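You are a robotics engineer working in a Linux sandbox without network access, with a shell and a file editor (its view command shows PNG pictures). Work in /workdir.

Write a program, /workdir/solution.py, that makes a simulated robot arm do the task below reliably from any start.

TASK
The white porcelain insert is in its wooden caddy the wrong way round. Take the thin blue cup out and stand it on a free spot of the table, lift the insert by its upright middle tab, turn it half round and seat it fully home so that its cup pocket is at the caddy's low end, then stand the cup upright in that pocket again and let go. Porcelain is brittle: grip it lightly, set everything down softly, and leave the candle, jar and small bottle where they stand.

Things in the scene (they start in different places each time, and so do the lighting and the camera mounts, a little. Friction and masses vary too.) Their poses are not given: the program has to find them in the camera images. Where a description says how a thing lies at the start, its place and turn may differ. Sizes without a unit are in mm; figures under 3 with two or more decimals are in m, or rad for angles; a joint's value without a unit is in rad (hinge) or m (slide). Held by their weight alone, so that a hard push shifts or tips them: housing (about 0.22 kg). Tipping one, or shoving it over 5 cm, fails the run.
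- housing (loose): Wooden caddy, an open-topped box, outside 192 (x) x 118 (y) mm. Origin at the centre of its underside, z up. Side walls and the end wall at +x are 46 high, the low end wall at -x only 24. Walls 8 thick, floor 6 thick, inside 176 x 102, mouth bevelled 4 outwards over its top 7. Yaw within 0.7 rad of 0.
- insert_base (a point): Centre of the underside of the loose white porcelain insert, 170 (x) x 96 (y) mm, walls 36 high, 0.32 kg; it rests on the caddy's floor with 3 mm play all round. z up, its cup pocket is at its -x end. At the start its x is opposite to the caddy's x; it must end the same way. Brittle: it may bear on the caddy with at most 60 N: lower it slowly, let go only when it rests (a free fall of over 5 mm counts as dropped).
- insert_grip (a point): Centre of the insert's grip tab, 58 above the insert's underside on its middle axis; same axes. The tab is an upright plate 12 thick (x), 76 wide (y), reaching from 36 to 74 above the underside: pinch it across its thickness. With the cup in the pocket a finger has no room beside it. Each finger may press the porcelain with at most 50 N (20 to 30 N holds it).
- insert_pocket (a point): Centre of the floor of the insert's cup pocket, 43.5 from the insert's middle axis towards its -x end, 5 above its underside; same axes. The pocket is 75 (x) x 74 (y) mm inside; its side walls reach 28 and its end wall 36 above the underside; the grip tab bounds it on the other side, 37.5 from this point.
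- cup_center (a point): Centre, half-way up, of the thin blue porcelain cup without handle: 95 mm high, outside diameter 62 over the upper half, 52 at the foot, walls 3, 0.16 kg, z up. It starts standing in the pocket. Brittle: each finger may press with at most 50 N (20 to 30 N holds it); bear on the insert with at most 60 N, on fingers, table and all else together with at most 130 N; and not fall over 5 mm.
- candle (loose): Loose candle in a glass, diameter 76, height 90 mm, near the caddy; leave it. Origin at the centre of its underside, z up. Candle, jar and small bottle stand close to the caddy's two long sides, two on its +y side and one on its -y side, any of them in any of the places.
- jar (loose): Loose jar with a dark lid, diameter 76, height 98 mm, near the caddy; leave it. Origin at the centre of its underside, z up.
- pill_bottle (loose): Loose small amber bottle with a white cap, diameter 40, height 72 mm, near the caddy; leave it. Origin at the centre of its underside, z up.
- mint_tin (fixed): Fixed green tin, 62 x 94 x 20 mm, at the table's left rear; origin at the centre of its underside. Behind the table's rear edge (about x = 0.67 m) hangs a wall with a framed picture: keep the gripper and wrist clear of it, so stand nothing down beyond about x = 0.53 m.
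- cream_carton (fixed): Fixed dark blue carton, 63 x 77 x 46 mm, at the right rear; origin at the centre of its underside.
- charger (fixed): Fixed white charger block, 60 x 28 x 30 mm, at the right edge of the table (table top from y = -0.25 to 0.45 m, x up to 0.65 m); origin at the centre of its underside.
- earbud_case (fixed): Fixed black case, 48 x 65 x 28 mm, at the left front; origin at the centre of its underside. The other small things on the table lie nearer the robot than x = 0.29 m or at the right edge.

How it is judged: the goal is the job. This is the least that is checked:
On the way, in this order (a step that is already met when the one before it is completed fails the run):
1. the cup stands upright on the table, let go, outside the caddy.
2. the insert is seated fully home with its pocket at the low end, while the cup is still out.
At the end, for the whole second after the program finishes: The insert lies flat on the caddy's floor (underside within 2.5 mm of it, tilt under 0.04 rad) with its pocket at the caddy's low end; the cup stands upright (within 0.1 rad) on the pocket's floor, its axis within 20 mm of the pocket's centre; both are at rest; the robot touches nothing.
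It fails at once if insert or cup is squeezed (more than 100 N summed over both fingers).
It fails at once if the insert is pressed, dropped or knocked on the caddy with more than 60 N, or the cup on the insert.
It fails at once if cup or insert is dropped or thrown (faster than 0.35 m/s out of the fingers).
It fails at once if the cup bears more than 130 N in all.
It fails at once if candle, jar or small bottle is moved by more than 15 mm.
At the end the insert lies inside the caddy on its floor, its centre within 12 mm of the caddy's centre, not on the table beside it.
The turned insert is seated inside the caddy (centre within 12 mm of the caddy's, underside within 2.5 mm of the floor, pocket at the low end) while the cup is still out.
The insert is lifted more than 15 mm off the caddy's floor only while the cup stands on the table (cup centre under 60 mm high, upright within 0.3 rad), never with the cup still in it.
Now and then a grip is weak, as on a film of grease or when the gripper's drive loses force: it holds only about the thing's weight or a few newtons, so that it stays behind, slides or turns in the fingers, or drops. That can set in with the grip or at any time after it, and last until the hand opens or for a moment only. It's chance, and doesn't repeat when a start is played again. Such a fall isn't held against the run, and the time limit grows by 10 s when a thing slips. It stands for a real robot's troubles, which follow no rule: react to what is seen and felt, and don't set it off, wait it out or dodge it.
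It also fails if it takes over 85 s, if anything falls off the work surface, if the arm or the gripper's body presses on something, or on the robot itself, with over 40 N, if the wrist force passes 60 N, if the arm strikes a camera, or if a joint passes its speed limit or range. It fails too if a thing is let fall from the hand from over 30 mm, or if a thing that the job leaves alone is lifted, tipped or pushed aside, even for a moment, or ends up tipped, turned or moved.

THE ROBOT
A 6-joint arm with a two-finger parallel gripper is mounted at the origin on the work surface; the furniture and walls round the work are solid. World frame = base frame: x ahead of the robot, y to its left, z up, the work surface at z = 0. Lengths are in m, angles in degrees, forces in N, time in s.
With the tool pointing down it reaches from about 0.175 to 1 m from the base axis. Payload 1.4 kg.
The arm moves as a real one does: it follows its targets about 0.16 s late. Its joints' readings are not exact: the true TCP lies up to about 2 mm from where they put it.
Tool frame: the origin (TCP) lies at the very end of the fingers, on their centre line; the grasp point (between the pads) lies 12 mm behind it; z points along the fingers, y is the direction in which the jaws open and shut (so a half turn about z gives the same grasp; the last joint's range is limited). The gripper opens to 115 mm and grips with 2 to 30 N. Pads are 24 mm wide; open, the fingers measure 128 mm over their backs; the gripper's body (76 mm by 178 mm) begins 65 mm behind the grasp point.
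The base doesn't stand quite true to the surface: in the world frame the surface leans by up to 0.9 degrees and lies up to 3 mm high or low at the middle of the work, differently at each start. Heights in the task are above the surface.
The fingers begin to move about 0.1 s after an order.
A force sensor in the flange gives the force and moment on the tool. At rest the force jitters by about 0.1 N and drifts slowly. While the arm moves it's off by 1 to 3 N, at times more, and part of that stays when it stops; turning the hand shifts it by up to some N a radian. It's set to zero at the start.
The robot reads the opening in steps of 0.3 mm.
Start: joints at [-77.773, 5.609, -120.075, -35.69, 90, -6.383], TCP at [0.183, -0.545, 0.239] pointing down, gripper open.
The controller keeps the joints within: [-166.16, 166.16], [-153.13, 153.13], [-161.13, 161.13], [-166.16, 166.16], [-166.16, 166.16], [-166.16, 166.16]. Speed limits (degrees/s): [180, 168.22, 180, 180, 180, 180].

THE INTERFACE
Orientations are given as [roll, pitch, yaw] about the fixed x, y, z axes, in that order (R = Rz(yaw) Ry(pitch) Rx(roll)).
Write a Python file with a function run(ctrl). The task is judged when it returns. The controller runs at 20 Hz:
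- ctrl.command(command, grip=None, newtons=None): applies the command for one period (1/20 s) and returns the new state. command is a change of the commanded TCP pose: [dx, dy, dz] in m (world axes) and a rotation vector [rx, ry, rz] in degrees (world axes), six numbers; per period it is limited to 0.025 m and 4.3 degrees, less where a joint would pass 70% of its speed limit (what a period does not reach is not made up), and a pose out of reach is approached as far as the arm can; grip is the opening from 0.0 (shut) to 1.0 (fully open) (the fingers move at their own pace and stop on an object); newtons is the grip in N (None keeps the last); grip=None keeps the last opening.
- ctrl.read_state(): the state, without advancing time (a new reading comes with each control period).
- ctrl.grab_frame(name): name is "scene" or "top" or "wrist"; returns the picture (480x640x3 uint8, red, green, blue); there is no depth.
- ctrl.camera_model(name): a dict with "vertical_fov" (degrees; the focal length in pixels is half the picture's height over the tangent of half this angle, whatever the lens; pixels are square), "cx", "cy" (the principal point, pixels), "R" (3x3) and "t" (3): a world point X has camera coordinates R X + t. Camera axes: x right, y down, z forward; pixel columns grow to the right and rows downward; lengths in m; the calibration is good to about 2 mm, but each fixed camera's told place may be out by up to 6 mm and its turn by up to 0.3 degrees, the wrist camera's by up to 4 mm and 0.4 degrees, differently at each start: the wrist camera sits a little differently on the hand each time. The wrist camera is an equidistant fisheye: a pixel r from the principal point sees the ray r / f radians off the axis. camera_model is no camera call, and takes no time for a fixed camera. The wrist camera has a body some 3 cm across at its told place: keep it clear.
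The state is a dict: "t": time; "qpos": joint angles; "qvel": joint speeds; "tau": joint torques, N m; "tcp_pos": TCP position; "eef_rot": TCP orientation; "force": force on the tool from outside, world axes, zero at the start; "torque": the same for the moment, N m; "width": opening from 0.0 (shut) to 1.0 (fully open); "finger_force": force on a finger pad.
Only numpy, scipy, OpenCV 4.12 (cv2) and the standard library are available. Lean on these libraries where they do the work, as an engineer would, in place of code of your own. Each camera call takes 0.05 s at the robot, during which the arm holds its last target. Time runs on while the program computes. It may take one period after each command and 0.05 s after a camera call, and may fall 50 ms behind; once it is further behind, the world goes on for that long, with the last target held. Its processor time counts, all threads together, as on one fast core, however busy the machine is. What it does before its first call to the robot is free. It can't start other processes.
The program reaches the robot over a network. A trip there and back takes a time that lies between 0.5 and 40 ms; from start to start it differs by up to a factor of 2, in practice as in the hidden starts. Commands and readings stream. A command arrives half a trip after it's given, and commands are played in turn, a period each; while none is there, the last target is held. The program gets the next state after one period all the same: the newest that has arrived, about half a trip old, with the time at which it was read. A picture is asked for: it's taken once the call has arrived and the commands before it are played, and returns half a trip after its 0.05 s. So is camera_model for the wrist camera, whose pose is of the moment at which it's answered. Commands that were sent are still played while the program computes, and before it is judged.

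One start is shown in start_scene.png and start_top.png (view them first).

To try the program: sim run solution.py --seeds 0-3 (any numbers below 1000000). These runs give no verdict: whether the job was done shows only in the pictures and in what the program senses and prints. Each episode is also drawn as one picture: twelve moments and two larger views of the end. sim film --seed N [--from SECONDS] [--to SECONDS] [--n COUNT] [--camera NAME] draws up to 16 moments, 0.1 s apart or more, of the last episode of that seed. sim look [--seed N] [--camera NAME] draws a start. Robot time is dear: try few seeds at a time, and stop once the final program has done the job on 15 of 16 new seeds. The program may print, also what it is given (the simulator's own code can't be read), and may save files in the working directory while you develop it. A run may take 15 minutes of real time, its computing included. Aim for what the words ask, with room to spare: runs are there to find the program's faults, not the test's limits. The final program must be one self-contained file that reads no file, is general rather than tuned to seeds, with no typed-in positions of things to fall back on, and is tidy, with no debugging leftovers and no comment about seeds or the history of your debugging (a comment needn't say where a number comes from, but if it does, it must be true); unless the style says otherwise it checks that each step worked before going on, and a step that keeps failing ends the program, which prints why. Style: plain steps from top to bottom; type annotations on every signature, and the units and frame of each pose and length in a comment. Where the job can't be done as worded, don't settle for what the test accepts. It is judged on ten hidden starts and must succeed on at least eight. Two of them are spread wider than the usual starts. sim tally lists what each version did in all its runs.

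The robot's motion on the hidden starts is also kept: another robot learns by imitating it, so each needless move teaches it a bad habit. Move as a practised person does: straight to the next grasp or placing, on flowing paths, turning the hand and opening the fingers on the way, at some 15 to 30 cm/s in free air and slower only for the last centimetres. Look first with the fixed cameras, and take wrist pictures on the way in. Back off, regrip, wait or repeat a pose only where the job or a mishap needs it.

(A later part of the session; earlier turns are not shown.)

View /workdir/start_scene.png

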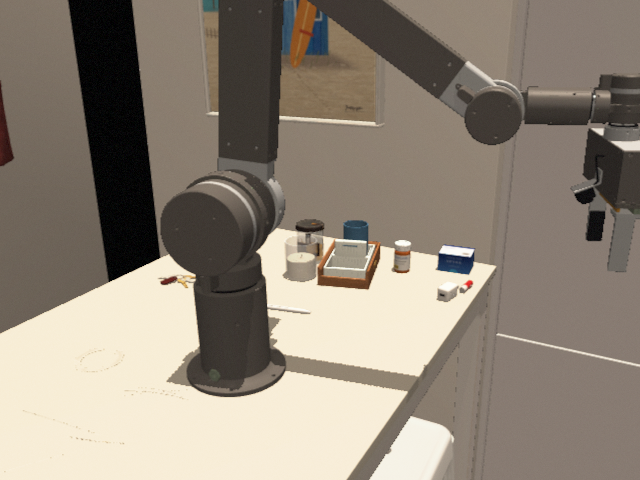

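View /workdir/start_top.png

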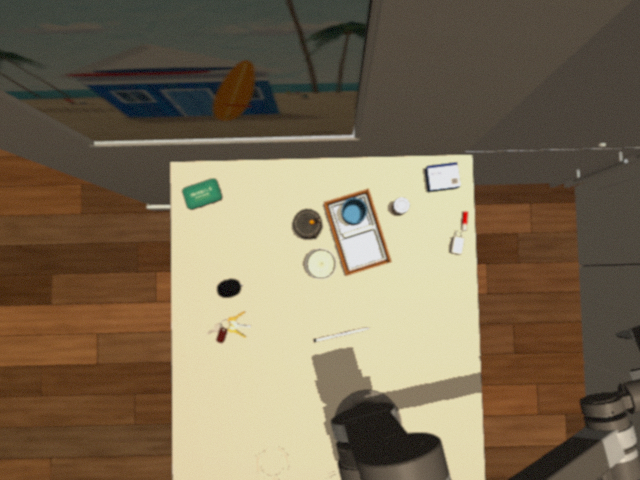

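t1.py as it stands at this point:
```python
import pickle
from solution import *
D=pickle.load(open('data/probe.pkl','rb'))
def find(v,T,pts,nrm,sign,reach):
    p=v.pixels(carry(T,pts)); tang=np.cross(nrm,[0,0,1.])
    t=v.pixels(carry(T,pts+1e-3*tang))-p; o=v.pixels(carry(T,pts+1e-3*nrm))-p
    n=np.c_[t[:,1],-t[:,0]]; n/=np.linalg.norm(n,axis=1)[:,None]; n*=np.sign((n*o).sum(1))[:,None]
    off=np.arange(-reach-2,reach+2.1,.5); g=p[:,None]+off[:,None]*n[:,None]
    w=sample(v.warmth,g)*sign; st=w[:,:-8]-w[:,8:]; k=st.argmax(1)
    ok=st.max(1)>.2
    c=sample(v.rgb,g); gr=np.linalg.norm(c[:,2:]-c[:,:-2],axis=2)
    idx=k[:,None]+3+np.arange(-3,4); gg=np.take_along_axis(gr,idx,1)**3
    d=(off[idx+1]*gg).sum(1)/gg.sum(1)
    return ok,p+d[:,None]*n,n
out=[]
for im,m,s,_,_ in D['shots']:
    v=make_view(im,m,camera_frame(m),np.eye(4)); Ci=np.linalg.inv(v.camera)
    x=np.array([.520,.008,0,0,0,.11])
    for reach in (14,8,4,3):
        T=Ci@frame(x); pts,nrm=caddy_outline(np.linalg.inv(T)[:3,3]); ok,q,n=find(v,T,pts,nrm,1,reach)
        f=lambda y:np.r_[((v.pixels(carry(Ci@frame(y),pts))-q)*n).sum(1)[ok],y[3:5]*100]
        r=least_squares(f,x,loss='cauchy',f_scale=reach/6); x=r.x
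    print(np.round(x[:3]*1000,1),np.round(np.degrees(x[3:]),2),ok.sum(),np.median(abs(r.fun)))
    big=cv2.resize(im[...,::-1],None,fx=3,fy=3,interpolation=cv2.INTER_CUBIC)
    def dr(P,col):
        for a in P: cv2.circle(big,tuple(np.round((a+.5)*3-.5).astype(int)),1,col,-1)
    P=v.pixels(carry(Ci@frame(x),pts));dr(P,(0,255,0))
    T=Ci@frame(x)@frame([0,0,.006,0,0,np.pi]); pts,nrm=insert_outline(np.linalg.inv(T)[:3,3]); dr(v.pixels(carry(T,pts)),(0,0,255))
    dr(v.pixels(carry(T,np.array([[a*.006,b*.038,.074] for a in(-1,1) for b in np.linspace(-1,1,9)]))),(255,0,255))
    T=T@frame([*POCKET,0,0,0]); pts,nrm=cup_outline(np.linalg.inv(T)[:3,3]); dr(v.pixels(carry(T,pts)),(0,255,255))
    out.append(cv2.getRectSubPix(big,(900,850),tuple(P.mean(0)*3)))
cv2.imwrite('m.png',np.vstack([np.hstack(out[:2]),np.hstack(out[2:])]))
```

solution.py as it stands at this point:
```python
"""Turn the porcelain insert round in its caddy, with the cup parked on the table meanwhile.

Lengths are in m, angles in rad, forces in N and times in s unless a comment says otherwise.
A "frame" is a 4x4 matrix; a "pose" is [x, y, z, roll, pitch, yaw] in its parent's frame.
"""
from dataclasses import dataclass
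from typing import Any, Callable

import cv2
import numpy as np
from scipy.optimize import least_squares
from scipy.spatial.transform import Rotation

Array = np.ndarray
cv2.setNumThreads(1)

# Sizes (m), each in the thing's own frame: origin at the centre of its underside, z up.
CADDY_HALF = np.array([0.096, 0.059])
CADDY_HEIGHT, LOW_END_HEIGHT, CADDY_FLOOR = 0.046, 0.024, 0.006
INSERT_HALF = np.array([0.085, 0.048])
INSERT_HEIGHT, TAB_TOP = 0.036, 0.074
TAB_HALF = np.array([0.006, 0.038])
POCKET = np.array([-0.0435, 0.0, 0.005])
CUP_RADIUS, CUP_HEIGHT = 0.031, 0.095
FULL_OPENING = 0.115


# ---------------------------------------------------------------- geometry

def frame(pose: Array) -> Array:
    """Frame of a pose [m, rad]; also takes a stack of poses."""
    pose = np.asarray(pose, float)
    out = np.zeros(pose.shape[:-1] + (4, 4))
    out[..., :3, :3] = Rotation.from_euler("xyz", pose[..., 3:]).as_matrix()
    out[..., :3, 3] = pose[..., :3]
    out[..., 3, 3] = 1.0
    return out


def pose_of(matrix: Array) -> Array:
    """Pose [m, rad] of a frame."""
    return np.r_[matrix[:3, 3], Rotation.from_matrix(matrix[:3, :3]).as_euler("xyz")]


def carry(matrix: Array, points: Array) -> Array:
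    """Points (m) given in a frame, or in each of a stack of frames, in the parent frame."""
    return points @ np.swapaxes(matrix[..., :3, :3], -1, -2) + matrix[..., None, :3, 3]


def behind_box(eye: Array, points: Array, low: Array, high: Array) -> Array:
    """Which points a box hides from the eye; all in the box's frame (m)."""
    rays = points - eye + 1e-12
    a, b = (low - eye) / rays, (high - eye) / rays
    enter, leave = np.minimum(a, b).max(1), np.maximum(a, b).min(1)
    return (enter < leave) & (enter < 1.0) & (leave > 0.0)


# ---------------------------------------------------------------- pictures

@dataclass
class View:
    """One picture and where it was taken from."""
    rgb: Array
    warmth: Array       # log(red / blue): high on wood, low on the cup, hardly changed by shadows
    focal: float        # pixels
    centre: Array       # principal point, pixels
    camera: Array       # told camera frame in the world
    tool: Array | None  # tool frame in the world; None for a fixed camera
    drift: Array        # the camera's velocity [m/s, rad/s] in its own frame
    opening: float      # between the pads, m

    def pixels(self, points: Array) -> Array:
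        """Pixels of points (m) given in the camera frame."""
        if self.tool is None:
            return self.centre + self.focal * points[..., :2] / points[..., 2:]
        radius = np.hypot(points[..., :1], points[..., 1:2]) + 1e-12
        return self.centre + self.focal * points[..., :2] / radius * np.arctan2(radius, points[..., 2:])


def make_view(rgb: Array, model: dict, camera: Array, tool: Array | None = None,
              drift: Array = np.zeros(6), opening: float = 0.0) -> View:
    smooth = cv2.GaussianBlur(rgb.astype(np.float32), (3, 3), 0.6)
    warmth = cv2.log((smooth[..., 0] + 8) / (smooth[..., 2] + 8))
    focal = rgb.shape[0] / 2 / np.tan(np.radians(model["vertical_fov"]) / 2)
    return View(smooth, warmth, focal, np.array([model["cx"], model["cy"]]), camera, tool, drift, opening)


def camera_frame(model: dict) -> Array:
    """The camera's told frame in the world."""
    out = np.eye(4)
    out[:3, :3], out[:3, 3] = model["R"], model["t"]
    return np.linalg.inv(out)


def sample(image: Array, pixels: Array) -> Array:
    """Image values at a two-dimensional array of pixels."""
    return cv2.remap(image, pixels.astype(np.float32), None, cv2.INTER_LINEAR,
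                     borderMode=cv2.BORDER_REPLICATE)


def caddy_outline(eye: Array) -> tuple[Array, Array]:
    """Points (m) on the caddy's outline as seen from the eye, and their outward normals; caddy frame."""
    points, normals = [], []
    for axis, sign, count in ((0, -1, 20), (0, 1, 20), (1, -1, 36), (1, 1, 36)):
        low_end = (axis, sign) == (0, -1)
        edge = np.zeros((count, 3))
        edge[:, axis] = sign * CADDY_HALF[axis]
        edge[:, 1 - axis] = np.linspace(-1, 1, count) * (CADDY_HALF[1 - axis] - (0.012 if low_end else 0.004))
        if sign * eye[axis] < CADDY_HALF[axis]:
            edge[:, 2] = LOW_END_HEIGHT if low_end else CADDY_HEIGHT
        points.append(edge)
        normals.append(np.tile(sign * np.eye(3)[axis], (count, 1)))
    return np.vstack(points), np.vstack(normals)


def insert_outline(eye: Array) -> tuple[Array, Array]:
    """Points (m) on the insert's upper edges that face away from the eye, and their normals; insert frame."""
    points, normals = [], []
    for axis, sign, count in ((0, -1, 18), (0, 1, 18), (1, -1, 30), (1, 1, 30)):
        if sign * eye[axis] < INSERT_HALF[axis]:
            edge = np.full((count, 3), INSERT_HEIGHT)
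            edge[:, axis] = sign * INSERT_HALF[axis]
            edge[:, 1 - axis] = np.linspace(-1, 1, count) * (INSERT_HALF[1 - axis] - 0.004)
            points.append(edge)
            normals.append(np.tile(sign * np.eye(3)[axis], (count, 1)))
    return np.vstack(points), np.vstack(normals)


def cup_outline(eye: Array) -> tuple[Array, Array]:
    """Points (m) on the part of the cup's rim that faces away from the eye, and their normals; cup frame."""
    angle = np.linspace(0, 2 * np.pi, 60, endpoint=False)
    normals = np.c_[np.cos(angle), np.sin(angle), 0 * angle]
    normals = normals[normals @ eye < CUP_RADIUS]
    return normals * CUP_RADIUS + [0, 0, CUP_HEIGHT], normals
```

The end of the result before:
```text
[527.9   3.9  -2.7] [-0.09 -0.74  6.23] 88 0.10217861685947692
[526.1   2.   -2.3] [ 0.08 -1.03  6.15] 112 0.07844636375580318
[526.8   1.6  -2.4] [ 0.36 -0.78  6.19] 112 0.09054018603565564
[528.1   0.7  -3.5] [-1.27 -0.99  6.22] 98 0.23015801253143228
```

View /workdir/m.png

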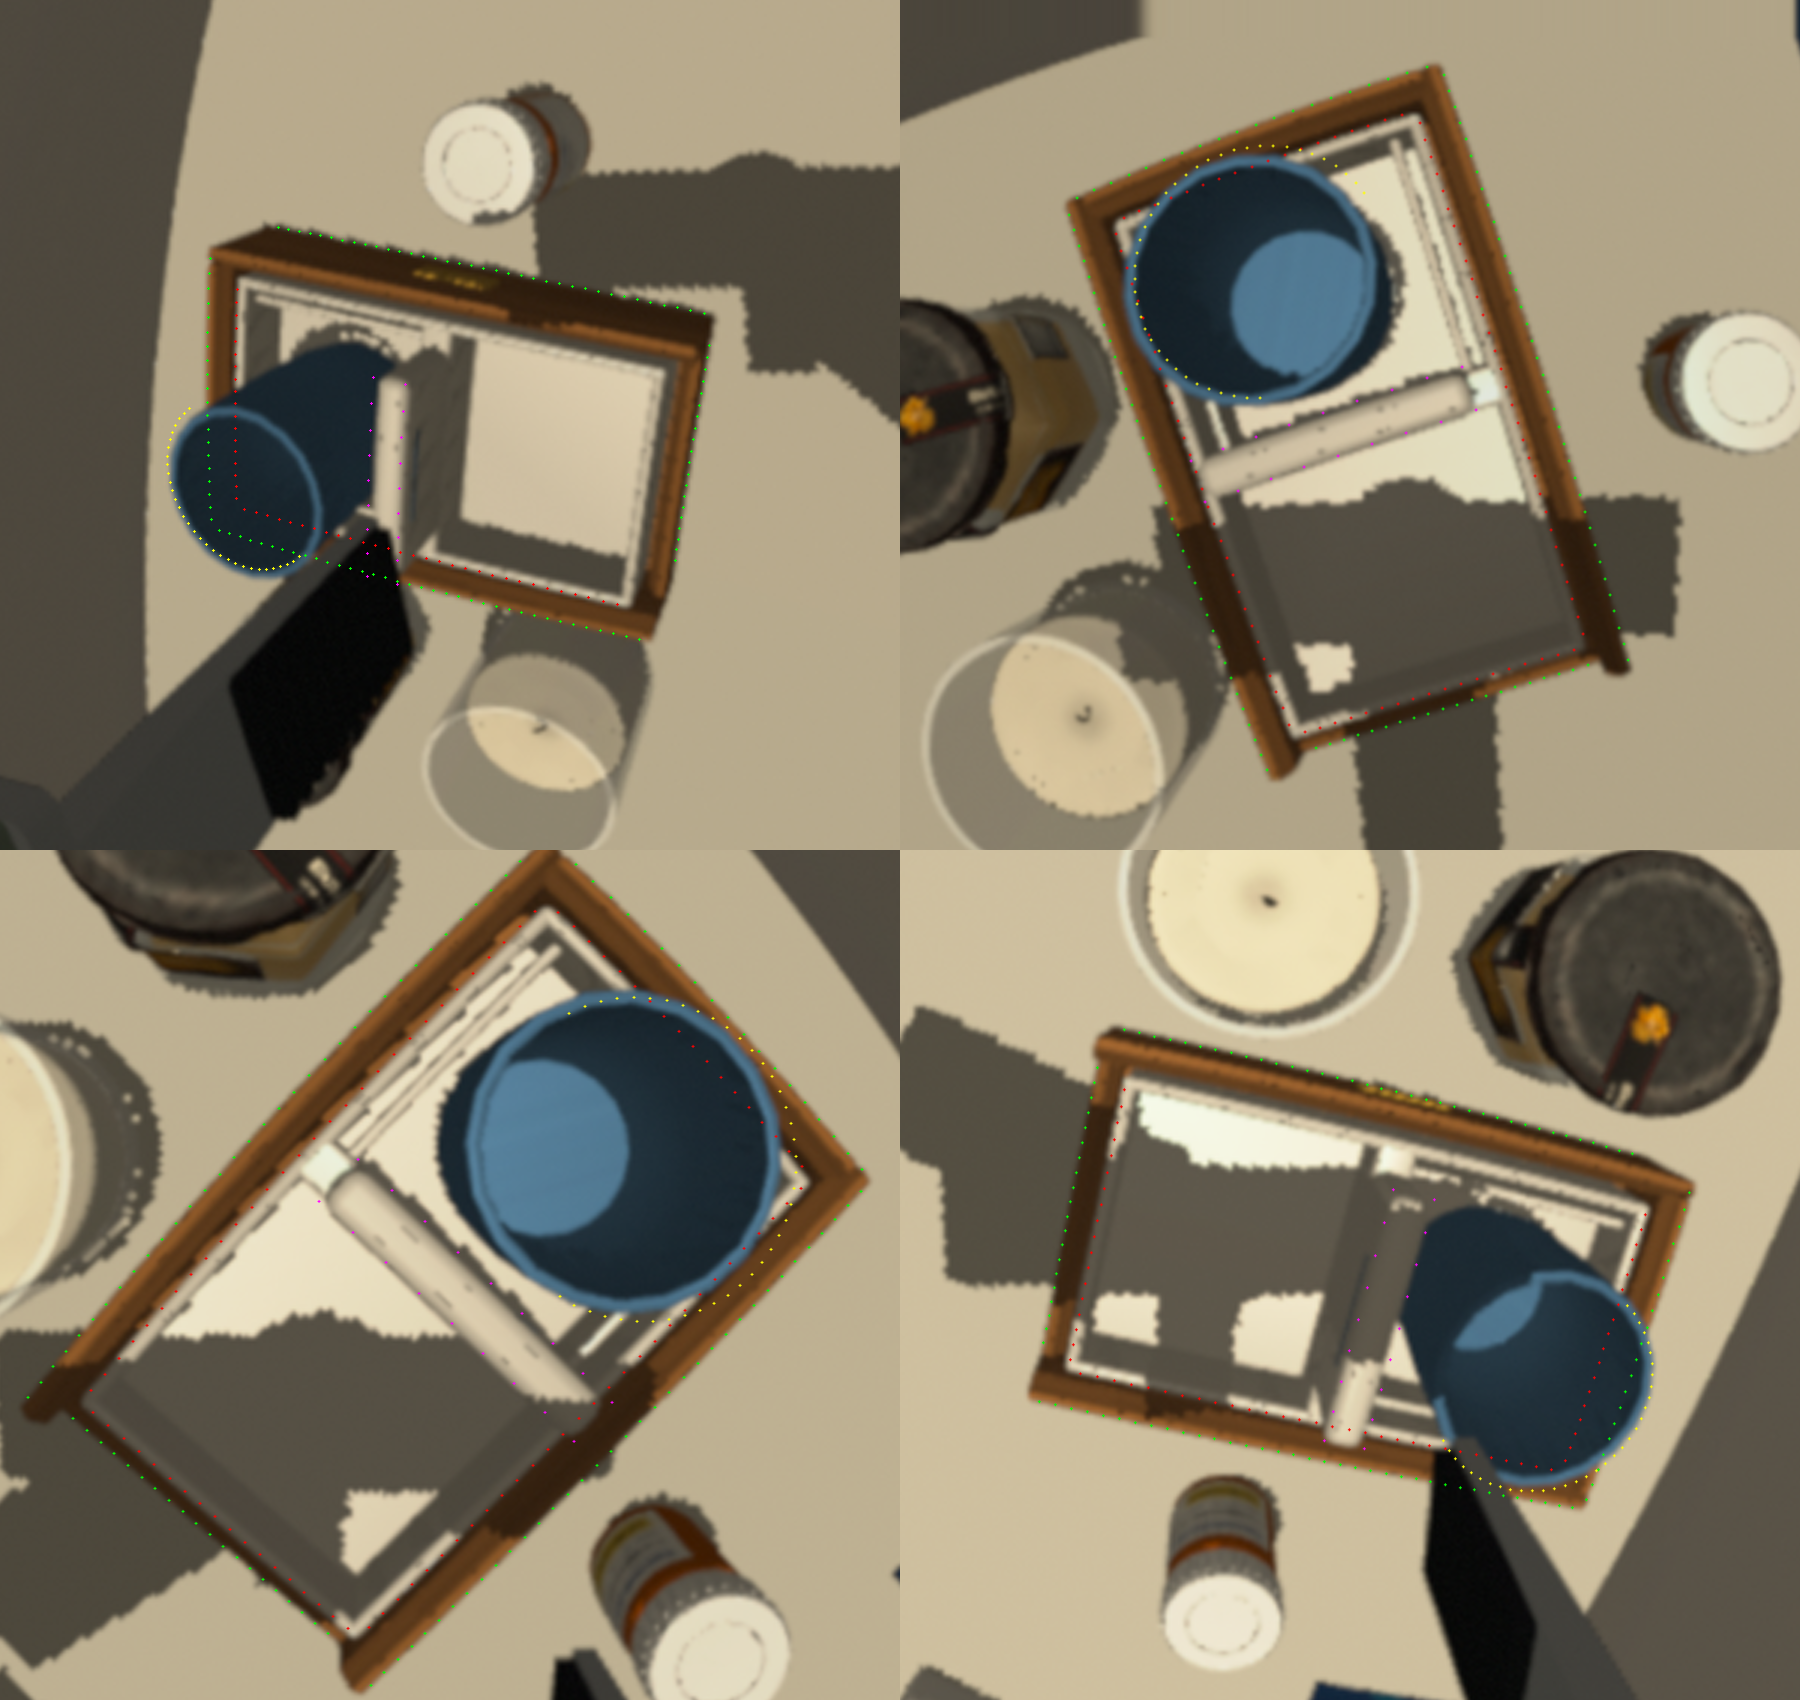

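```bash
cd /workdir; cp solution.py part1.py; python3 - <<'E'
s=open('part1.py').read()
s=s.replace("from scipy.optimize import least_squares\n","")
s=s.replace('''    """Points (m) on the part of the cup's rim that faces away from the eye, and their normals; cup frame."""
    angle = np.linspace(0, 2 * np.pi, 60, endpoint=False)
    normals = np.c_[np.cos(angle), np.sin(angle), 0 * angle]
    normals = normals[normals @ eye < CUP_RADIUS]
    return normals * CUP_RADIUS + [0, 0, CUP_HEIGHT], normals
''','''    """Points (m) on the far side of the cup's rim and the near side of its foot, and their normals; cup frame."""
    angle = np.linspace(0, 2 * np.pi, 60, endpoint=False)
    normals = np.c_[np.cos(angle), np.sin(angle), 0 * angle]
    rim = normals[normals @ eye < CUP_RADIUS]
    foot = normals[normals @ eye > CUP_FOOT + eye[2] * (CUP_RADIUS - CUP_FOOT) / (CUP_HEIGHT / 2)]
    return np.vstack([rim * CUP_RADIUS + [0, 0, CUP_HEIGHT], foot * CUP_FOOT]), np.vstack([rim, foot])
''')
s=s.replace("CUP_RADIUS, CUP_HEIGHT = 0.031, 0.095","CUP_RADIUS, CUP_FOOT, CUP_HEIGHT = 0.031, 0.026, 0.095")
s+='''

def find_edges(view: View, thing: Array, points: Array, normals: Array, warmer: int,
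               reach: int) -> tuple[Array, Array, Array]:
    """Search up to `reach` pixels across an outline for a step in warmth.

    `thing` is the outline's frame in the camera frame; `warmer` is +1 if it is warmer than what lies round it.
    Returns which points were found, their pixels, and the outline's normals in the picture.
    """
    at = view.pixels(carry(thing, points))
    along = view.pixels(carry(thing, points + 1e-3 * np.cross(normals, [0, 0, 1.0]))) - at
    outward = view.pixels(carry(thing, points + 1e-3 * normals)) - at
    across = np.c_[along[:, 1], -along[:, 0]] / np.linalg.norm(along, axis=1, keepdims=True)
    across *= np.sign(np.sum(across * outward, axis=1, keepdims=True))
    offsets = np.arange(-reach - 2, reach + 2.1, 0.5)
    line = at[:, None] + offsets[:, None] * across[:, None]
    warmth = warmer * sample(view.warmth, line)
    steps = warmth[:, :-8] - warmth[:, 8:]
    # The step in warmth picks the edge; the colour gradient places it to a fraction of a pixel.
    colours = sample(view.rgb, line)
    gradient = np.linalg.norm(colours[:, 2:] - colours[:, :-2], axis=2)
    near = steps.argmax(1)[:, None] + np.arange(7)
    weights = np.take_along_axis(gradient, near, 1) ** 3 + 1e-6
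    shift = np.sum(offsets[near + 1] * weights, axis=1) / weights.sum(1)
    return steps.max(1) > 0.15, at + shift[:, None] * across, across


def plan_view(view: View, image: Array, height: float) -> Array:
    """A picture resampled on TABLE_GRID at a world height (m)."""
    points = np.c_[TABLE_GRID.reshape(-1, 2), np.full(TABLE_GRID[..., 0].size, height)]
    pixels = view.pixels(carry(np.linalg.inv(view.camera), points))
    return sample(image, pixels.reshape(TABLE_GRID.shape))


# ---------------------------------------------------------------- the scene

CELL = 0.003
TABLE_GRID = np.stack(np.meshgrid(np.arange(0.2, 0.645, CELL), np.arange(-0.24, 0.44, CELL), indexing="ij"), -1)

# Rows of the estimate, one pose each: the caddy in the world; insert and cup in the caddy's frame; the wrist
# camera's error that lasts (mount) and that belongs to one picture (shake), in the told camera frame.
CADDY, INSERT, CUP, MOUNT, SHAKE = range(5)
OUTLINES = {CADDY: (caddy_outline, 1), INSERT: (insert_outline, -1), CUP: (cup_outline, -1)}
SOLIDS = {
    CADDY: [],
    INSERT: [(np.r_[-INSERT_HALF, 0] - 0.001, np.r_[INSERT_HALF + 0.001, INSERT_HEIGHT]),
             (np.r_[-TAB_HALF - 0.002, 0], np.r_[TAB_HALF + 0.002, TAB_TOP])],
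    CUP: [(np.array([-CUP_RADIUS, -CUP_RADIUS, 0]), np.array([CUP_RADIUS, CUP_RADIUS, CUP_HEIGHT]))],
}


class Scene:
    """Kalman estimate of the things' poses and of the wrist camera's error, fed with outlines."""

    def __init__(self, caddy: Array) -> None:
        """Start from the caddy's rough pose in the world, with the insert the wrong way round."""
        self.poses = np.zeros((5, 6))
        self.covariance = np.zeros((30, 30))
        self.reset(CADDY, caddy, [0.008, 0.008, 0.003, 0.008, 0.008, 0.04])
        self.reset(INSERT, [0, 0, CADDY_FLOOR, 0, 0, np.pi], [0.002, 0.002, 1e-4, 1e-3, 1e-3, 0.02])
        self.reset(CUP, [-POCKET[0], 0, CADDY_FLOOR + POCKET[2], 0, 0, 0], [0.005, 0.005, 1e-4, 1e-3, 1e-3, 1e-3])
        self.reset(MOUNT, np.zeros(6), [0.002] * 3 + [0.004] * 3)

    def reset(self, row: int, pose: Array, spread: Array) -> None:
        """Replace what is known of one pose by a guess and its standard deviations [m, rad]."""
        block = slice(6 * row, 6 * row + 6)
        self.poses[row] = pose
        self.covariance[block, :] = self.covariance[:, block] = 0.0
        self.covariance[block, block] = np.diag(np.square(spread))

    def expect(self, thing: int, world: Array, spread: Array) -> None:
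        """Reset insert or cup to a frame given in the world."""
        self.reset(thing, pose_of(np.linalg.inv(self.world(CADDY)) @ world), spread)

    def world(self, thing: int) -> Array:
        """A thing's frame in the world."""
        caddy = frame(self.poses[CADDY])
        return caddy if thing == CADDY else caddy @ frame(self.poses[thing])

    @staticmethod
    def in_camera(view: View, poses: Array) -> Array:
        """Frames of caddy, insert and cup in the true camera frame, for a stack of estimates."""
        frames = frame(poses.reshape(-1, 6)).reshape(-1, 5, 4, 4)
        caddy = np.linalg.inv(view.camera @ frames[:, MOUNT] @ frames[:, SHAKE]) @ frames[:, CADDY]
        return np.stack([caddy, caddy @ frames[:, INSERT], caddy @ frames[:, CUP]], axis=1)

    @staticmethod
    def visible_outline(view: View, things: Array, thing: int) -> tuple[Array, Array]:
        """A thing's outline in its own frame, less what the hand and the other things hide."""
        points, normals = OUTLINES[thing][0](np.linalg.inv(things[thing])[:3, 3])
        seen = carry(things[thing], points)
        pixels = view.pixels(seen)
        keep = np.all((pixels > 4) & (pixels < np.array(view.warmth.shape[::-1]) - 5), axis=1)
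        half = view.opening / 2
        hand = [(np.array([-0.016, half - 0.003, -0.08]), np.array([0.016, half + 0.016, 0.003])),
                (np.array([-0.016, -half - 0.016, -0.08]), np.array([0.016, -half + 0.003, 0.003])),
                (np.array([-0.04, -0.09, -0.14]), np.array([0.04, 0.09, -0.075]))]
        screens = [(np.linalg.inv(view.tool) @ view.camera, hand)]
        screens += [(np.linalg.inv(things[other]), SOLIDS[other]) for other in (INSERT, CUP) if other != thing]
        for from_camera, boxes in screens:
            for low, high in boxes:
                keep &= ~behind_box(from_camera[:3, 3], carry(from_camera, seen), low, high)
        return points[keep], normals[keep]

    def update(self, view: View, things: tuple[int, ...], reaches: tuple[int, ...] = (10, 6, 3, 3)) -> dict[int, float]:
        """Fit the outlines of `things` to a wrist picture; returns the share of each outline that matched."""
        self.reset(SHAKE, np.zeros(6), [0.0003] * 3 + [0.001] * 3)
        self.covariance[-6:, -6:] += np.outer(view.drift, view.drift) * 0.02 ** 2
        prior, prior_information = self.poses.ravel().copy(), np.linalg.inv(self.covariance)
        estimate, step = prior.copy(), 1e-6
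        for reach in reaches:
            frames = self.in_camera(view, estimate + np.vstack([np.zeros(30), step * np.eye(30)]))
            information, pull, matched = prior_information.copy(), prior_information @ (prior - estimate), {}
            for thing in things if reach <= 10 else things[:1]:
                points, normals = self.visible_outline(view, frames[0], thing)
                matched[thing] = 0.0
                if len(points) < 8:
                    continue
                found, edges, across = find_edges(view, frames[0, thing], points, normals, OUTLINES[thing][1], reach)
                misses = np.sum((view.pixels(carry(frames[:, thing], points)) - edges) * across, axis=2)  # pixels
                slopes = (misses[1:] - misses[0]) / step
                weights = found / (1 + (misses[0] / (reach / 3)) ** 2) ** 2
                information += slopes * weights @ slopes.T
                pull -= slopes * weights @ misses[0]
                matched[thing] = float(np.mean(found & (np.abs(misses[0]) < 1.5)))
            estimate += np.linalg.solve(information, pull)
        self.poses, self.covariance = estimate.reshape(5, 6), np.linalg.inv(information)
        return matched


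def find_caddy(top: View) -> Array:
    """The caddy's rough pose in the world, from the top camera: a ring of wood round the blue cup."""
    cold = -cv2.GaussianBlur(plan_view(top, top.warmth, 0.08), (0, 0), 0.015 / CELL)
    cup = TABLE_GRID[np.unravel_index(cold.argmax(), cold.shape)]
    shifts = np.arange(-0.016, 0.0161, 0.002)
    dx, dy, yaw = (a.ravel() for a in np.meshgrid(shifts, shifts, np.arange(-0.9, 0.91, 0.04)))
    poses = np.zeros((len(yaw), 6))
    poses[:, 0], poses[:, 1] = cup[0] + dx + POCKET[0] * np.cos(yaw), cup[1] + dy + POCKET[0] * np.sin(yaw)
    poses[:, 5] = yaw
    points, normals = (a[::4] for a in caddy_outline(np.array([0, 0, 1.0])))
    rings = np.vstack([points + offset * normals for offset in (-0.005, 0.005, -0.015)])
    warmth = sample(top.warmth, top.pixels(carry(np.linalg.inv(top.camera) @ frame(poses), rings)))
    wall, outside, inside = np.split(warmth, 3, axis=1)
    contrast = np.clip(wall - np.maximum(outside, inside), -0.1, 0.4).mean(1)
    if contrast.max() < 0.08:
        raise Failure("the caddy with the cup in it was not found in the top picture")
    return poses[contrast.argmax()]


def find_free_spot(top: View, caddy: Array) -> Array:
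    """A place (world, m) for the cup's foot near the caddy, whose frame in the world is given."""
    local = carry(np.linalg.inv(caddy), np.dstack([TABLE_GRID, np.zeros(TABLE_GRID.shape[:2])]))
    x, y = TABLE_GRID[..., 0], TABLE_GRID[..., 1]
    # The strip along the caddy's long sides is left to candle, jar and bottle: glass hardly shows in the picture.
    taken = (np.abs(local[..., 0]) < 0.105) & (np.abs(local[..., 1]) < 0.175)
    rgb, warmth = plan_view(top, top.rgb, 0.01), plan_view(top, top.warmth, 0.01)
    brightness = rgb.mean(2) / np.median(rgb.mean(2))
    taken |= (np.abs(warmth - np.median(warmth)) > 0.35) | (brightness < 0.3)
    room = cv2.distanceTransform((~taken).astype(np.uint8), cv2.DIST_L2, 5) * CELL
    allowed = (x > 0.325) & (x < 0.53) & (y > -0.13) & (y < 0.38) & (room > CUP_RADIUS + 0.02)
    if not allowed.any():
        raise Failure("no free spot for the cup was found")
    cost = np.hypot(local[..., 0], local[..., 1]) + 3 * np.maximum(0.07 - room, 0)
    best = np.unravel_index(np.where(allowed, cost, np.inf).argmin(), cost.shape)
    return carry(caddy, np.array([[*local[best][:2], 0.0]]))[0]


# ---------------------------------------------------------------- the arm

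PERIOD = 0.05
GRASP_DEPTH = 0.012          # the grasp point lies this far behind the TCP
TURN_RATE = np.radians(80)   # per s
SMOOTHING = np.hanning(9)[1:-1] / np.hanning(9).sum()


class Failure(Exception):
    """A step could not be done."""


def tool_frame(hand: Array) -> Array:
    """Tool frame in the world for a hand pose: [grasp point x, y, z (world, m), yaw, lean (rad)].

    The lean tips the hand about the jaws' axis, so that the wrist camera draws back.
    """
    return frame([*hand[:3], np.pi, -hand[4], hand[3]]) @ frame([0, 0, GRASP_DEPTH, 0, 0, 0])


class Arm:
    """Moves the hand along straight lines whose corners, starts and stops a short filter rounds off."""

    def __init__(self, ctrl: Any) -> None:
        self.ctrl = ctrl
        self.wrist_model = ctrl.camera_model("wrist")
        self.state = ctrl.read_state()
        self.mount = np.linalg.inv(self.tool()) @ camera_frame(self.wrist_model)  # camera in the tool frame
        self.sent = np.r_[self.grasp_point(), np.radians(self.state["eef_rot"][2]), 0.0]  # hand pose
        self.recent = np.tile(self.sent, (len(SMOOTHING), 1))
        self.opening, self.newtons = FULL_OPENING, GRIP
        self.log = [self.state]

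    def tool(self) -> Array:
        """Measured tool frame in the world."""
        return frame(np.r_[self.state["tcp_pos"], np.radians(self.state["eef_rot"])])

    def grasp_point(self) -> Array:
        """Measured grasp point, world, m."""
        return self.tool()[:3] @ [0, 0, -GRASP_DEPTH, 1]

    def width(self) -> float:
        """Measured opening, m."""
        return self.state["width"] * FULL_OPENING

    def goal(self) -> Array:
        """The hand pose that the arm is heading for."""
        return self.recent[-1].copy()

    def tick(self, hand: Array) -> None:
        """One control period towards a hand pose."""
        self.recent = np.vstack([self.recent[1:], hand])
        smooth = SMOOTHING @ self.recent
        old, new = tool_frame(self.sent), tool_frame(smooth)
        turn = Rotation.from_matrix(new[:3, :3] @ old[:3, :3].T).as_rotvec(degrees=True)
        self.state = self.ctrl.command([*(new[:3, 3] - old[:3, 3]), *turn],
                                       grip=self.opening / FULL_OPENING, newtons=self.newtons)
        self.sent = smooth
        self.log.append(self.state)

    def go(self, hand: Array, speed: float = 0.25, until: Callable[[], bool] = lambda: False) -> bool:
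        """Head for a hand pose at a speed (m/s), without stopping there; True if `until` cut it short."""
        start = self.goal()
        change = hand - start
        seconds = max(np.linalg.norm(change[:3]) / speed, np.linalg.norm(change[3:]) / TURN_RATE)
        count = max(1, int(np.ceil(seconds / PERIOD)))
        for i in range(1, count + 1):
            self.tick(start + change * i / count)
            if until():
                return True
        return False

    def coast(self, periods: int) -> None:
        """Let the arm run on towards its goal."""
        for _ in range(periods):
            self.tick(self.goal())

    def halt(self) -> None:
        """Stop going down: hold the height that the hand has now."""
        self.recent[:] = self.sent
        self.recent[:, 2] = self.grasp_point()[2]

    def look(self) -> View:
        """A wrist picture, with the tool frame interpolated to its moment."""
        before, time_before = self.tool(), self.state["t"]
        rgb = self.ctrl.grab_frame("wrist")
        self.state = self.ctrl.read_state()
        span = max(self.state["t"] - time_before, 1e-3)
        motion = pose_of(np.linalg.inv(before) @ self.tool())
        tool = before @ frame(motion * max(span - 0.05, 0.0) / span)
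        drift = pose_of(np.linalg.inv(self.mount) @ frame(motion) @ self.mount) / span
        return make_view(rgb, self.wrist_model, tool @ self.mount, tool, drift, self.width())


# ---------------------------------------------------------------- the job
GRIP = 25.0
CUP_GRIP = np.array([0, 0, 0.072])
TAB_GRIP = np.array([0, 0, 0.055])

def point(matrix, p): return matrix[:3] @ np.r_[p, 1]

def look(arm, scene, things, reaches=(10,6,3,3), tag=''):
    m=scene.update(arm.look(), things, reaches)
    print(f"{arm.state['t']:.2f} {tag}", {k:round(v,2) for k,v in m.items()}, *[np.round(scene.poses[i]*np.r_[[1000]*3,[57.3]*3],1).tolist() for i in range(4)])

def close(arm):
    arm.coast(6)
    arm.opening=0
    for _ in range(40):
        arm.coast(1)
        if arm.state['finger_force']>15: break
    arm.coast(1)

def down(arm, hand):
    arm.go(hand+[0,0,.012,0,0],.15)
    arm.go(hand+[0,0,.008,0,0],.02)
    base=np.median([s['force'][2] for s in arm.log[-10:]])
    hit=arm.go(hand-[0,0,.008,0,0],.02,lambda: arm.state['force'][2]-base>4)
    arm.halt()
    print('down',hit,(arm.grasp_point()-hand[:3])*1000)
    arm.coast(2)

def run(ctrl: Any) -> None:
    model=ctrl.camera_model('top')
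    top=make_view(ctrl.grab_frame('top'),model,camera_frame(model))
    scene=Scene(find_caddy(top))
    print(scene.poses[0])
    spot=find_free_spot(top,scene.world(CADDY)); print(spot)
    arm=Arm(ctrl)
    up=lambda h: np.array([0,0,h,0,0])
    lean=np.radians(15)
    yaw=scene.poses[CADDY,5]
    cupg=lambda y,l: np.r_[point(scene.world(CUP),CUP_GRIP),y,l]
    arm.opening=.088
    arm.go(cupg(yaw,lean)+up(.10),.28); arm.coast(5)
    look(arm,scene,(CADDY,INSERT,CUP),(24,16,10,6,3,3),'hover')
    yaw=scene.poses[CADDY,5]
    arm.go(cupg(yaw,lean)+up(.06),.18); arm.go(cupg(yaw,lean),.15)
    close(arm)
    scene.reset(CUP,scene.poses[CUP],[.003,.003,1e-4,.01,.01,1e-3])
    look(arm,scene,(CADDY,INSERT,CUP),tag='gripped')
    rel=np.linalg.inv(arm.tool())@scene.world(CUP)
    def held(t): scene.expect(t,arm.tool()@rel,[.002,.002,.005,.02,.02,.01])
    def hand_for(thing_point,y,l):
        h=np.array([0,0,0,y,l]); h[:3]=thing_point-(tool_frame(h)@rel)[:3,3]; return h
    arm.go(arm.goal()+up(.12),.2)
    spot[2]=point(scene.world(CADDY),[*(np.linalg.inv(scene.world(CADDY))@np.r_[spot,1])[:2],0])[2]
    h=hand_for(spot,yaw-np.pi/4,lean)
    arm.go(h+up(.125)); arm.go(h+up(.04),.2); held(CUP); look(arm,scene,(CUP,),tag='held'); down(arm,h)
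    arm.opening=.088; held(CUP); look(arm,scene,(CUP,),tag='released'); arm.coast(4)
    arm.go(arm.goal()+up(.07))
    arm.opening=.045
    tabg=lambda: np.r_[point(scene.world(INSERT),TAB_GRIP),scene.poses[CADDY,5]+scene.poses[INSERT,5]-1.5*np.pi,0]
    arm.go(tabg()+up(.085)); arm.coast(5)
    scene.reset(INSERT,scene.poses[INSERT],[.002,.002,1e-4,1e-3,1e-3,.02])
    look(arm,scene,(CADDY,INSERT),tag='hover')
    arm.go(tabg()+up(.05),.18); arm.go(tabg(),.15); close(arm)
    scene.reset(INSERT,scene.poses[INSERT],[.002,.002,1e-4,1e-3,1e-3,.02])
    look(arm,scene,(CADDY,INSERT),tag='gripped')
    rel=np.linalg.inv(arm.tool())@scene.world(INSERT)
    g=arm.goal()
    arm.go(g+up(.04),.12); arm.go(g+up(.125),.2)
    seat=lambda: hand_for(point(scene.world(CADDY),[0,0,CADDY_FLOOR]),g[3]+2*np.pi-scene.poses[INSERT,5]+0,0)
    ins_yaw=scene.poses[INSERT,5]
    seat=lambda: hand_for(point(scene.world(CADDY),[0,0,CADDY_FLOOR]),g[3]+2*np.pi-ins_yaw,0)
    arm.go(seat()+up(.125)); arm.go(seat()+up(.075),.15); arm.coast(4)
    held(INSERT); look(arm,scene,(CADDY,),tag='held')
    arm.go(seat()+up(.05),.1); arm.go(seat()+up(.03),.05); down(arm,seat())
    arm.opening=.045; held(INSERT); look(arm,scene,(CADDY,INSERT),tag='released'); arm.coast(4)
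    arm.go(arm.goal()+up(.085)); arm.opening=.088
    arm.go(cupg(yaw,0)+up(.08)); arm.coast(5)
    scene.reset(CUP,scene.poses[CUP],[.004,.004,1e-3,.01,.01,1e-3])
    look(arm,scene,(CUP,),tag='hover')
    arm.go(cupg(yaw,0)+up(.05),.18); arm.go(cupg(yaw,0),.15); close(arm)
    scene.reset(CUP,scene.poses[CUP],[.003,.003,1e-3,.01,.01,1e-3])
    look(arm,scene,(CUP,),tag='gripped')
    rel=np.linalg.inv(arm.tool())@scene.world(CUP)
    arm.go(arm.goal()+up(.125),.2)
    h=hand_for(point(scene.world(INSERT),POCKET),yaw,0)
    arm.go(h+up(.115)); arm.go(h+up(.06),.15); held(CUP); look(arm,scene,(CADDY,INSERT,CUP),tag='held'); down(arm,h)
    arm.opening=.088; held(CUP); look(arm,scene,(CADDY,INSERT,CUP),tag='released'); arm.coast(4)
    arm.go(arm.goal()+up(.09)); arm.coast(8)
    look(arm,scene,(CADDY,INSERT,CUP),tag='end')
'''
open('solution.py','w').write(s)
E
cat > wrap.txt <<'E'

_run=run
class _Rec:
    def __init__(s,c): s.c=c; s.ev=[]
    def command(s,cmd,grip=None,newtons=None):
        r=s.c.command(cmd,grip=grip,newtons=newtons); s.ev.append(('cmd',(cmd,grip,newtons),r)); return r
    def read_state(s):
        r=s.c.read_state(); s.ev.append(('state',None,r)); return r
    def grab_frame(s,n):
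        r=s.c.grab_frame(n); s.ev.append(('frame',n,r)); return r
    def camera_model(s,n):
        r=s.c.camera_model(n); s.ev.append(('model',n,r)); return r
_upd=Scene.update
_U=[]
def _u(self,view,*a,**k):
    b=(self.poses.copy(),self.covariance.copy()); r=_upd(self,view,*a,**k)
    _U.append((dict(view.__dict__,rgb=view.rgb.astype(np.uint8),warmth=None),a,k,b,self.poses.copy(),r,len(_R[0].ev))); return r
Scene.update=_u
_R=[]
def run(ctrl):
    import pickle,time,os
    r=_Rec(ctrl); _R[:]=[r]; _U.clear()
    try: _run(r)
    finally:
        n='data/r%d.pkl'%int(abs(ctrl.camera_model('top')['t'][0])*1e6) if False else 'data/r%d.pkl'%int(abs([e for e in r.ev if e[0]=='model' and e[1]=='top'][0][2]['t'][0])*1e6)
        pickle.dump((r.ev,_U),open(n,'wb')); print('log',n)
E
cat > t2.py <<'E'
import pickle,time
from solution import *
D=pickle.load(open('data/probe.pkl','rb'))
im,m=D['top']; out=[]
for f in [None]+[f'pics/look_{i}.png' for i in list(range(1,7))+list(range(9,29))]:
    if f: im=cv2.imread(f)[...,::-1]
    t=time.time(); v=make_view(im,m,camera_frame(m)); c=find_caddy(v); t1=time.time(); s=find_free_spot(v,frame(c)); print(c.round(3),s.round(3),round(t1-t,3),round(time.time()-t1,3))
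    b=im[...,::-1].copy(); Ci=np.linalg.inv(v.camera)
    for p in v.pixels(carry(Ci@frame(c),caddy_outline(np.array([0,0,1.]))[0][::3])): b[int(p[1]+.5),int(p[0]+.5)]=(0,255,0)
    cv2.circle(b,tuple(v.pixels(carry(Ci,s[None]))[0].astype(int)),12,(255,0,0)); out.append(b[130:350,170:490])
out+=[out[0]*0]*3
cv2.imwrite('m.png',np.vstack([np.hstack(out[i:i+6]) for i in range(0,30,6)]))
sc=Scene(find_caddy(make_view(D['top'][0],m,camera_frame(m))))
for im,m,s,_,_ in D['shots'][1:]+D['shots'][:1]:
    tool=frame(np.r_[s['tcp_pos'],np.radians(s['eef_rot'])]); t=time.time()
    r=sc.update(make_view(im,m,camera_frame(m),tool,opening=.115),(0,1,2),(24,16,10,6,3,3))
    print(round(time.time()-t,3),r,*[np.round(sc.poses[i]*np.r_[[1000]*3,[57.3]*3],1).tolist() for i in range(4)])
E
python3 t2.py
```

View /workdir/m.png

```text
[ 0.527 -0.002  0.     0.     0.     0.1  ] [ 0.353 -0.015  0.   ] 0.112 0.007
[ 0.451 -0.066  0.     0.     0.    -0.7  ] [0.326 0.057 0.   ] 0.077 0.007
[0.508 0.136 0.    0.    0.    0.62 ] [0.368 0.03  0.   ] 0.068 0.006
[ 0.481  0.091  0.     0.     0.    -0.54 ] [0.326 0.174 0.   ] 0.066 0.006
[ 0.527 -0.002  0.     0.     0.     0.1  ] [ 0.353 -0.015  0.   ] 0.057 0.006
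[ 0.444  0.013  0.     0.     0.    -0.58 ] [0.326 0.153 0.   ] 0.059 0.006
[ 0.423  0.073  0.     0.     0.    -0.3  ] [0.497 0.306 0.   ] 0.057 0.006
[ 0.448  0.036  0.     0.     0.    -0.22 ] [0.506 0.273 0.   ] 0.058 0.006
[ 0.505  0.149  0.     0.     0.    -0.38 ] [0.344 0.219 0.   ] 0.057 0.006
[0.501 0.136 0.    0.    0.    0.42 ] [0.341 0.066 0.   ] 0.06 0.006
[0.525 0.023 0.    0.    0.    0.38 ] [ 0.362 -0.042  0.   ] 0.061 0.006
[ 0.465  0.095  0.     0.     0.    -0.46 ] [0.326 0.21  0.   ] 0.057 0.006
[ 0.437  0.113  0.     0.     0.    -0.7  ] [0.326 0.249 0.   ] 0.059 0.006
[ 0.428  0.066  0.     0.     0.    -0.5  ] [0.326 0.246 0.   ] 0.069 0.005
[ 0.524  0.169  0.     0.     0.    -0.34 ] [0.362 0.234 0.   ] 0.058 0.006
[0.398 0.13  0.    0.    0.    0.54 ] [0.527 0.255 0.   ] 0.058 0.006
[ 0.431  0.183  0.     0.     0.    -0.66 ] [0.527 0.021 0.   ] 0.062 0.006
[ 0.537  0.069  0.     0.     0.    -0.22 ] [0.368 0.111 0.   ] 0.057 0.006
[ 0.475  0.108  0.     0.     0.    -0.18 ] [0.326 0.201 0.   ] 0.056 0.006
[ 0.438  0.123  0.     0.     0.    -0.58 ] [ 0.527 -0.06   0.   ] 0.06 0.006
[ 0.482  0.024  0.     0.     0.    -0.62 ] [0.335 0.12  0.   ] 0.057 0.006
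[0.445 0.021 0.    0.    0.    0.06 ] [0.413 0.264 0.   ] 0.058 0.006
[ 0.454  0.026  0.     0.     0.    -0.62 ] [0.329 0.153 0.   ] 0.056 0.006
[0.511 0.079 0.    0.    0.    0.18 ] [0.341 0.045 0.   ] 0.058 0.006
[ 0.431  0.03   0.     0.     0.    -0.58 ] [0.326 0.189 0.   ] 0.057 0.006
[0.478 0.035 0.    0.    0.    0.02 ] [0.464 0.279 0.   ] 0.057 0.006
Traceback (most recent call last):
  File "/workdir/t2.py", line 7, in <module>
    t=time.time(); v=make_view(im,m,camera_frame(m)); c=find_caddy(v); t1=time.time(); s=find_free_spot(v,frame(c)); print(c.round(3),s.round(3),round(t1-t,3),round(time.time()-t1,3))
                                                        ~~~~~~~~~~^^^
  File "/workdir/solution.py", line 280, in find_caddy
    raise Failure("the caddy with the cup in it was not found in the top picture")
solution.Failure: the caddy with the cup in it was not found in the top picture
```

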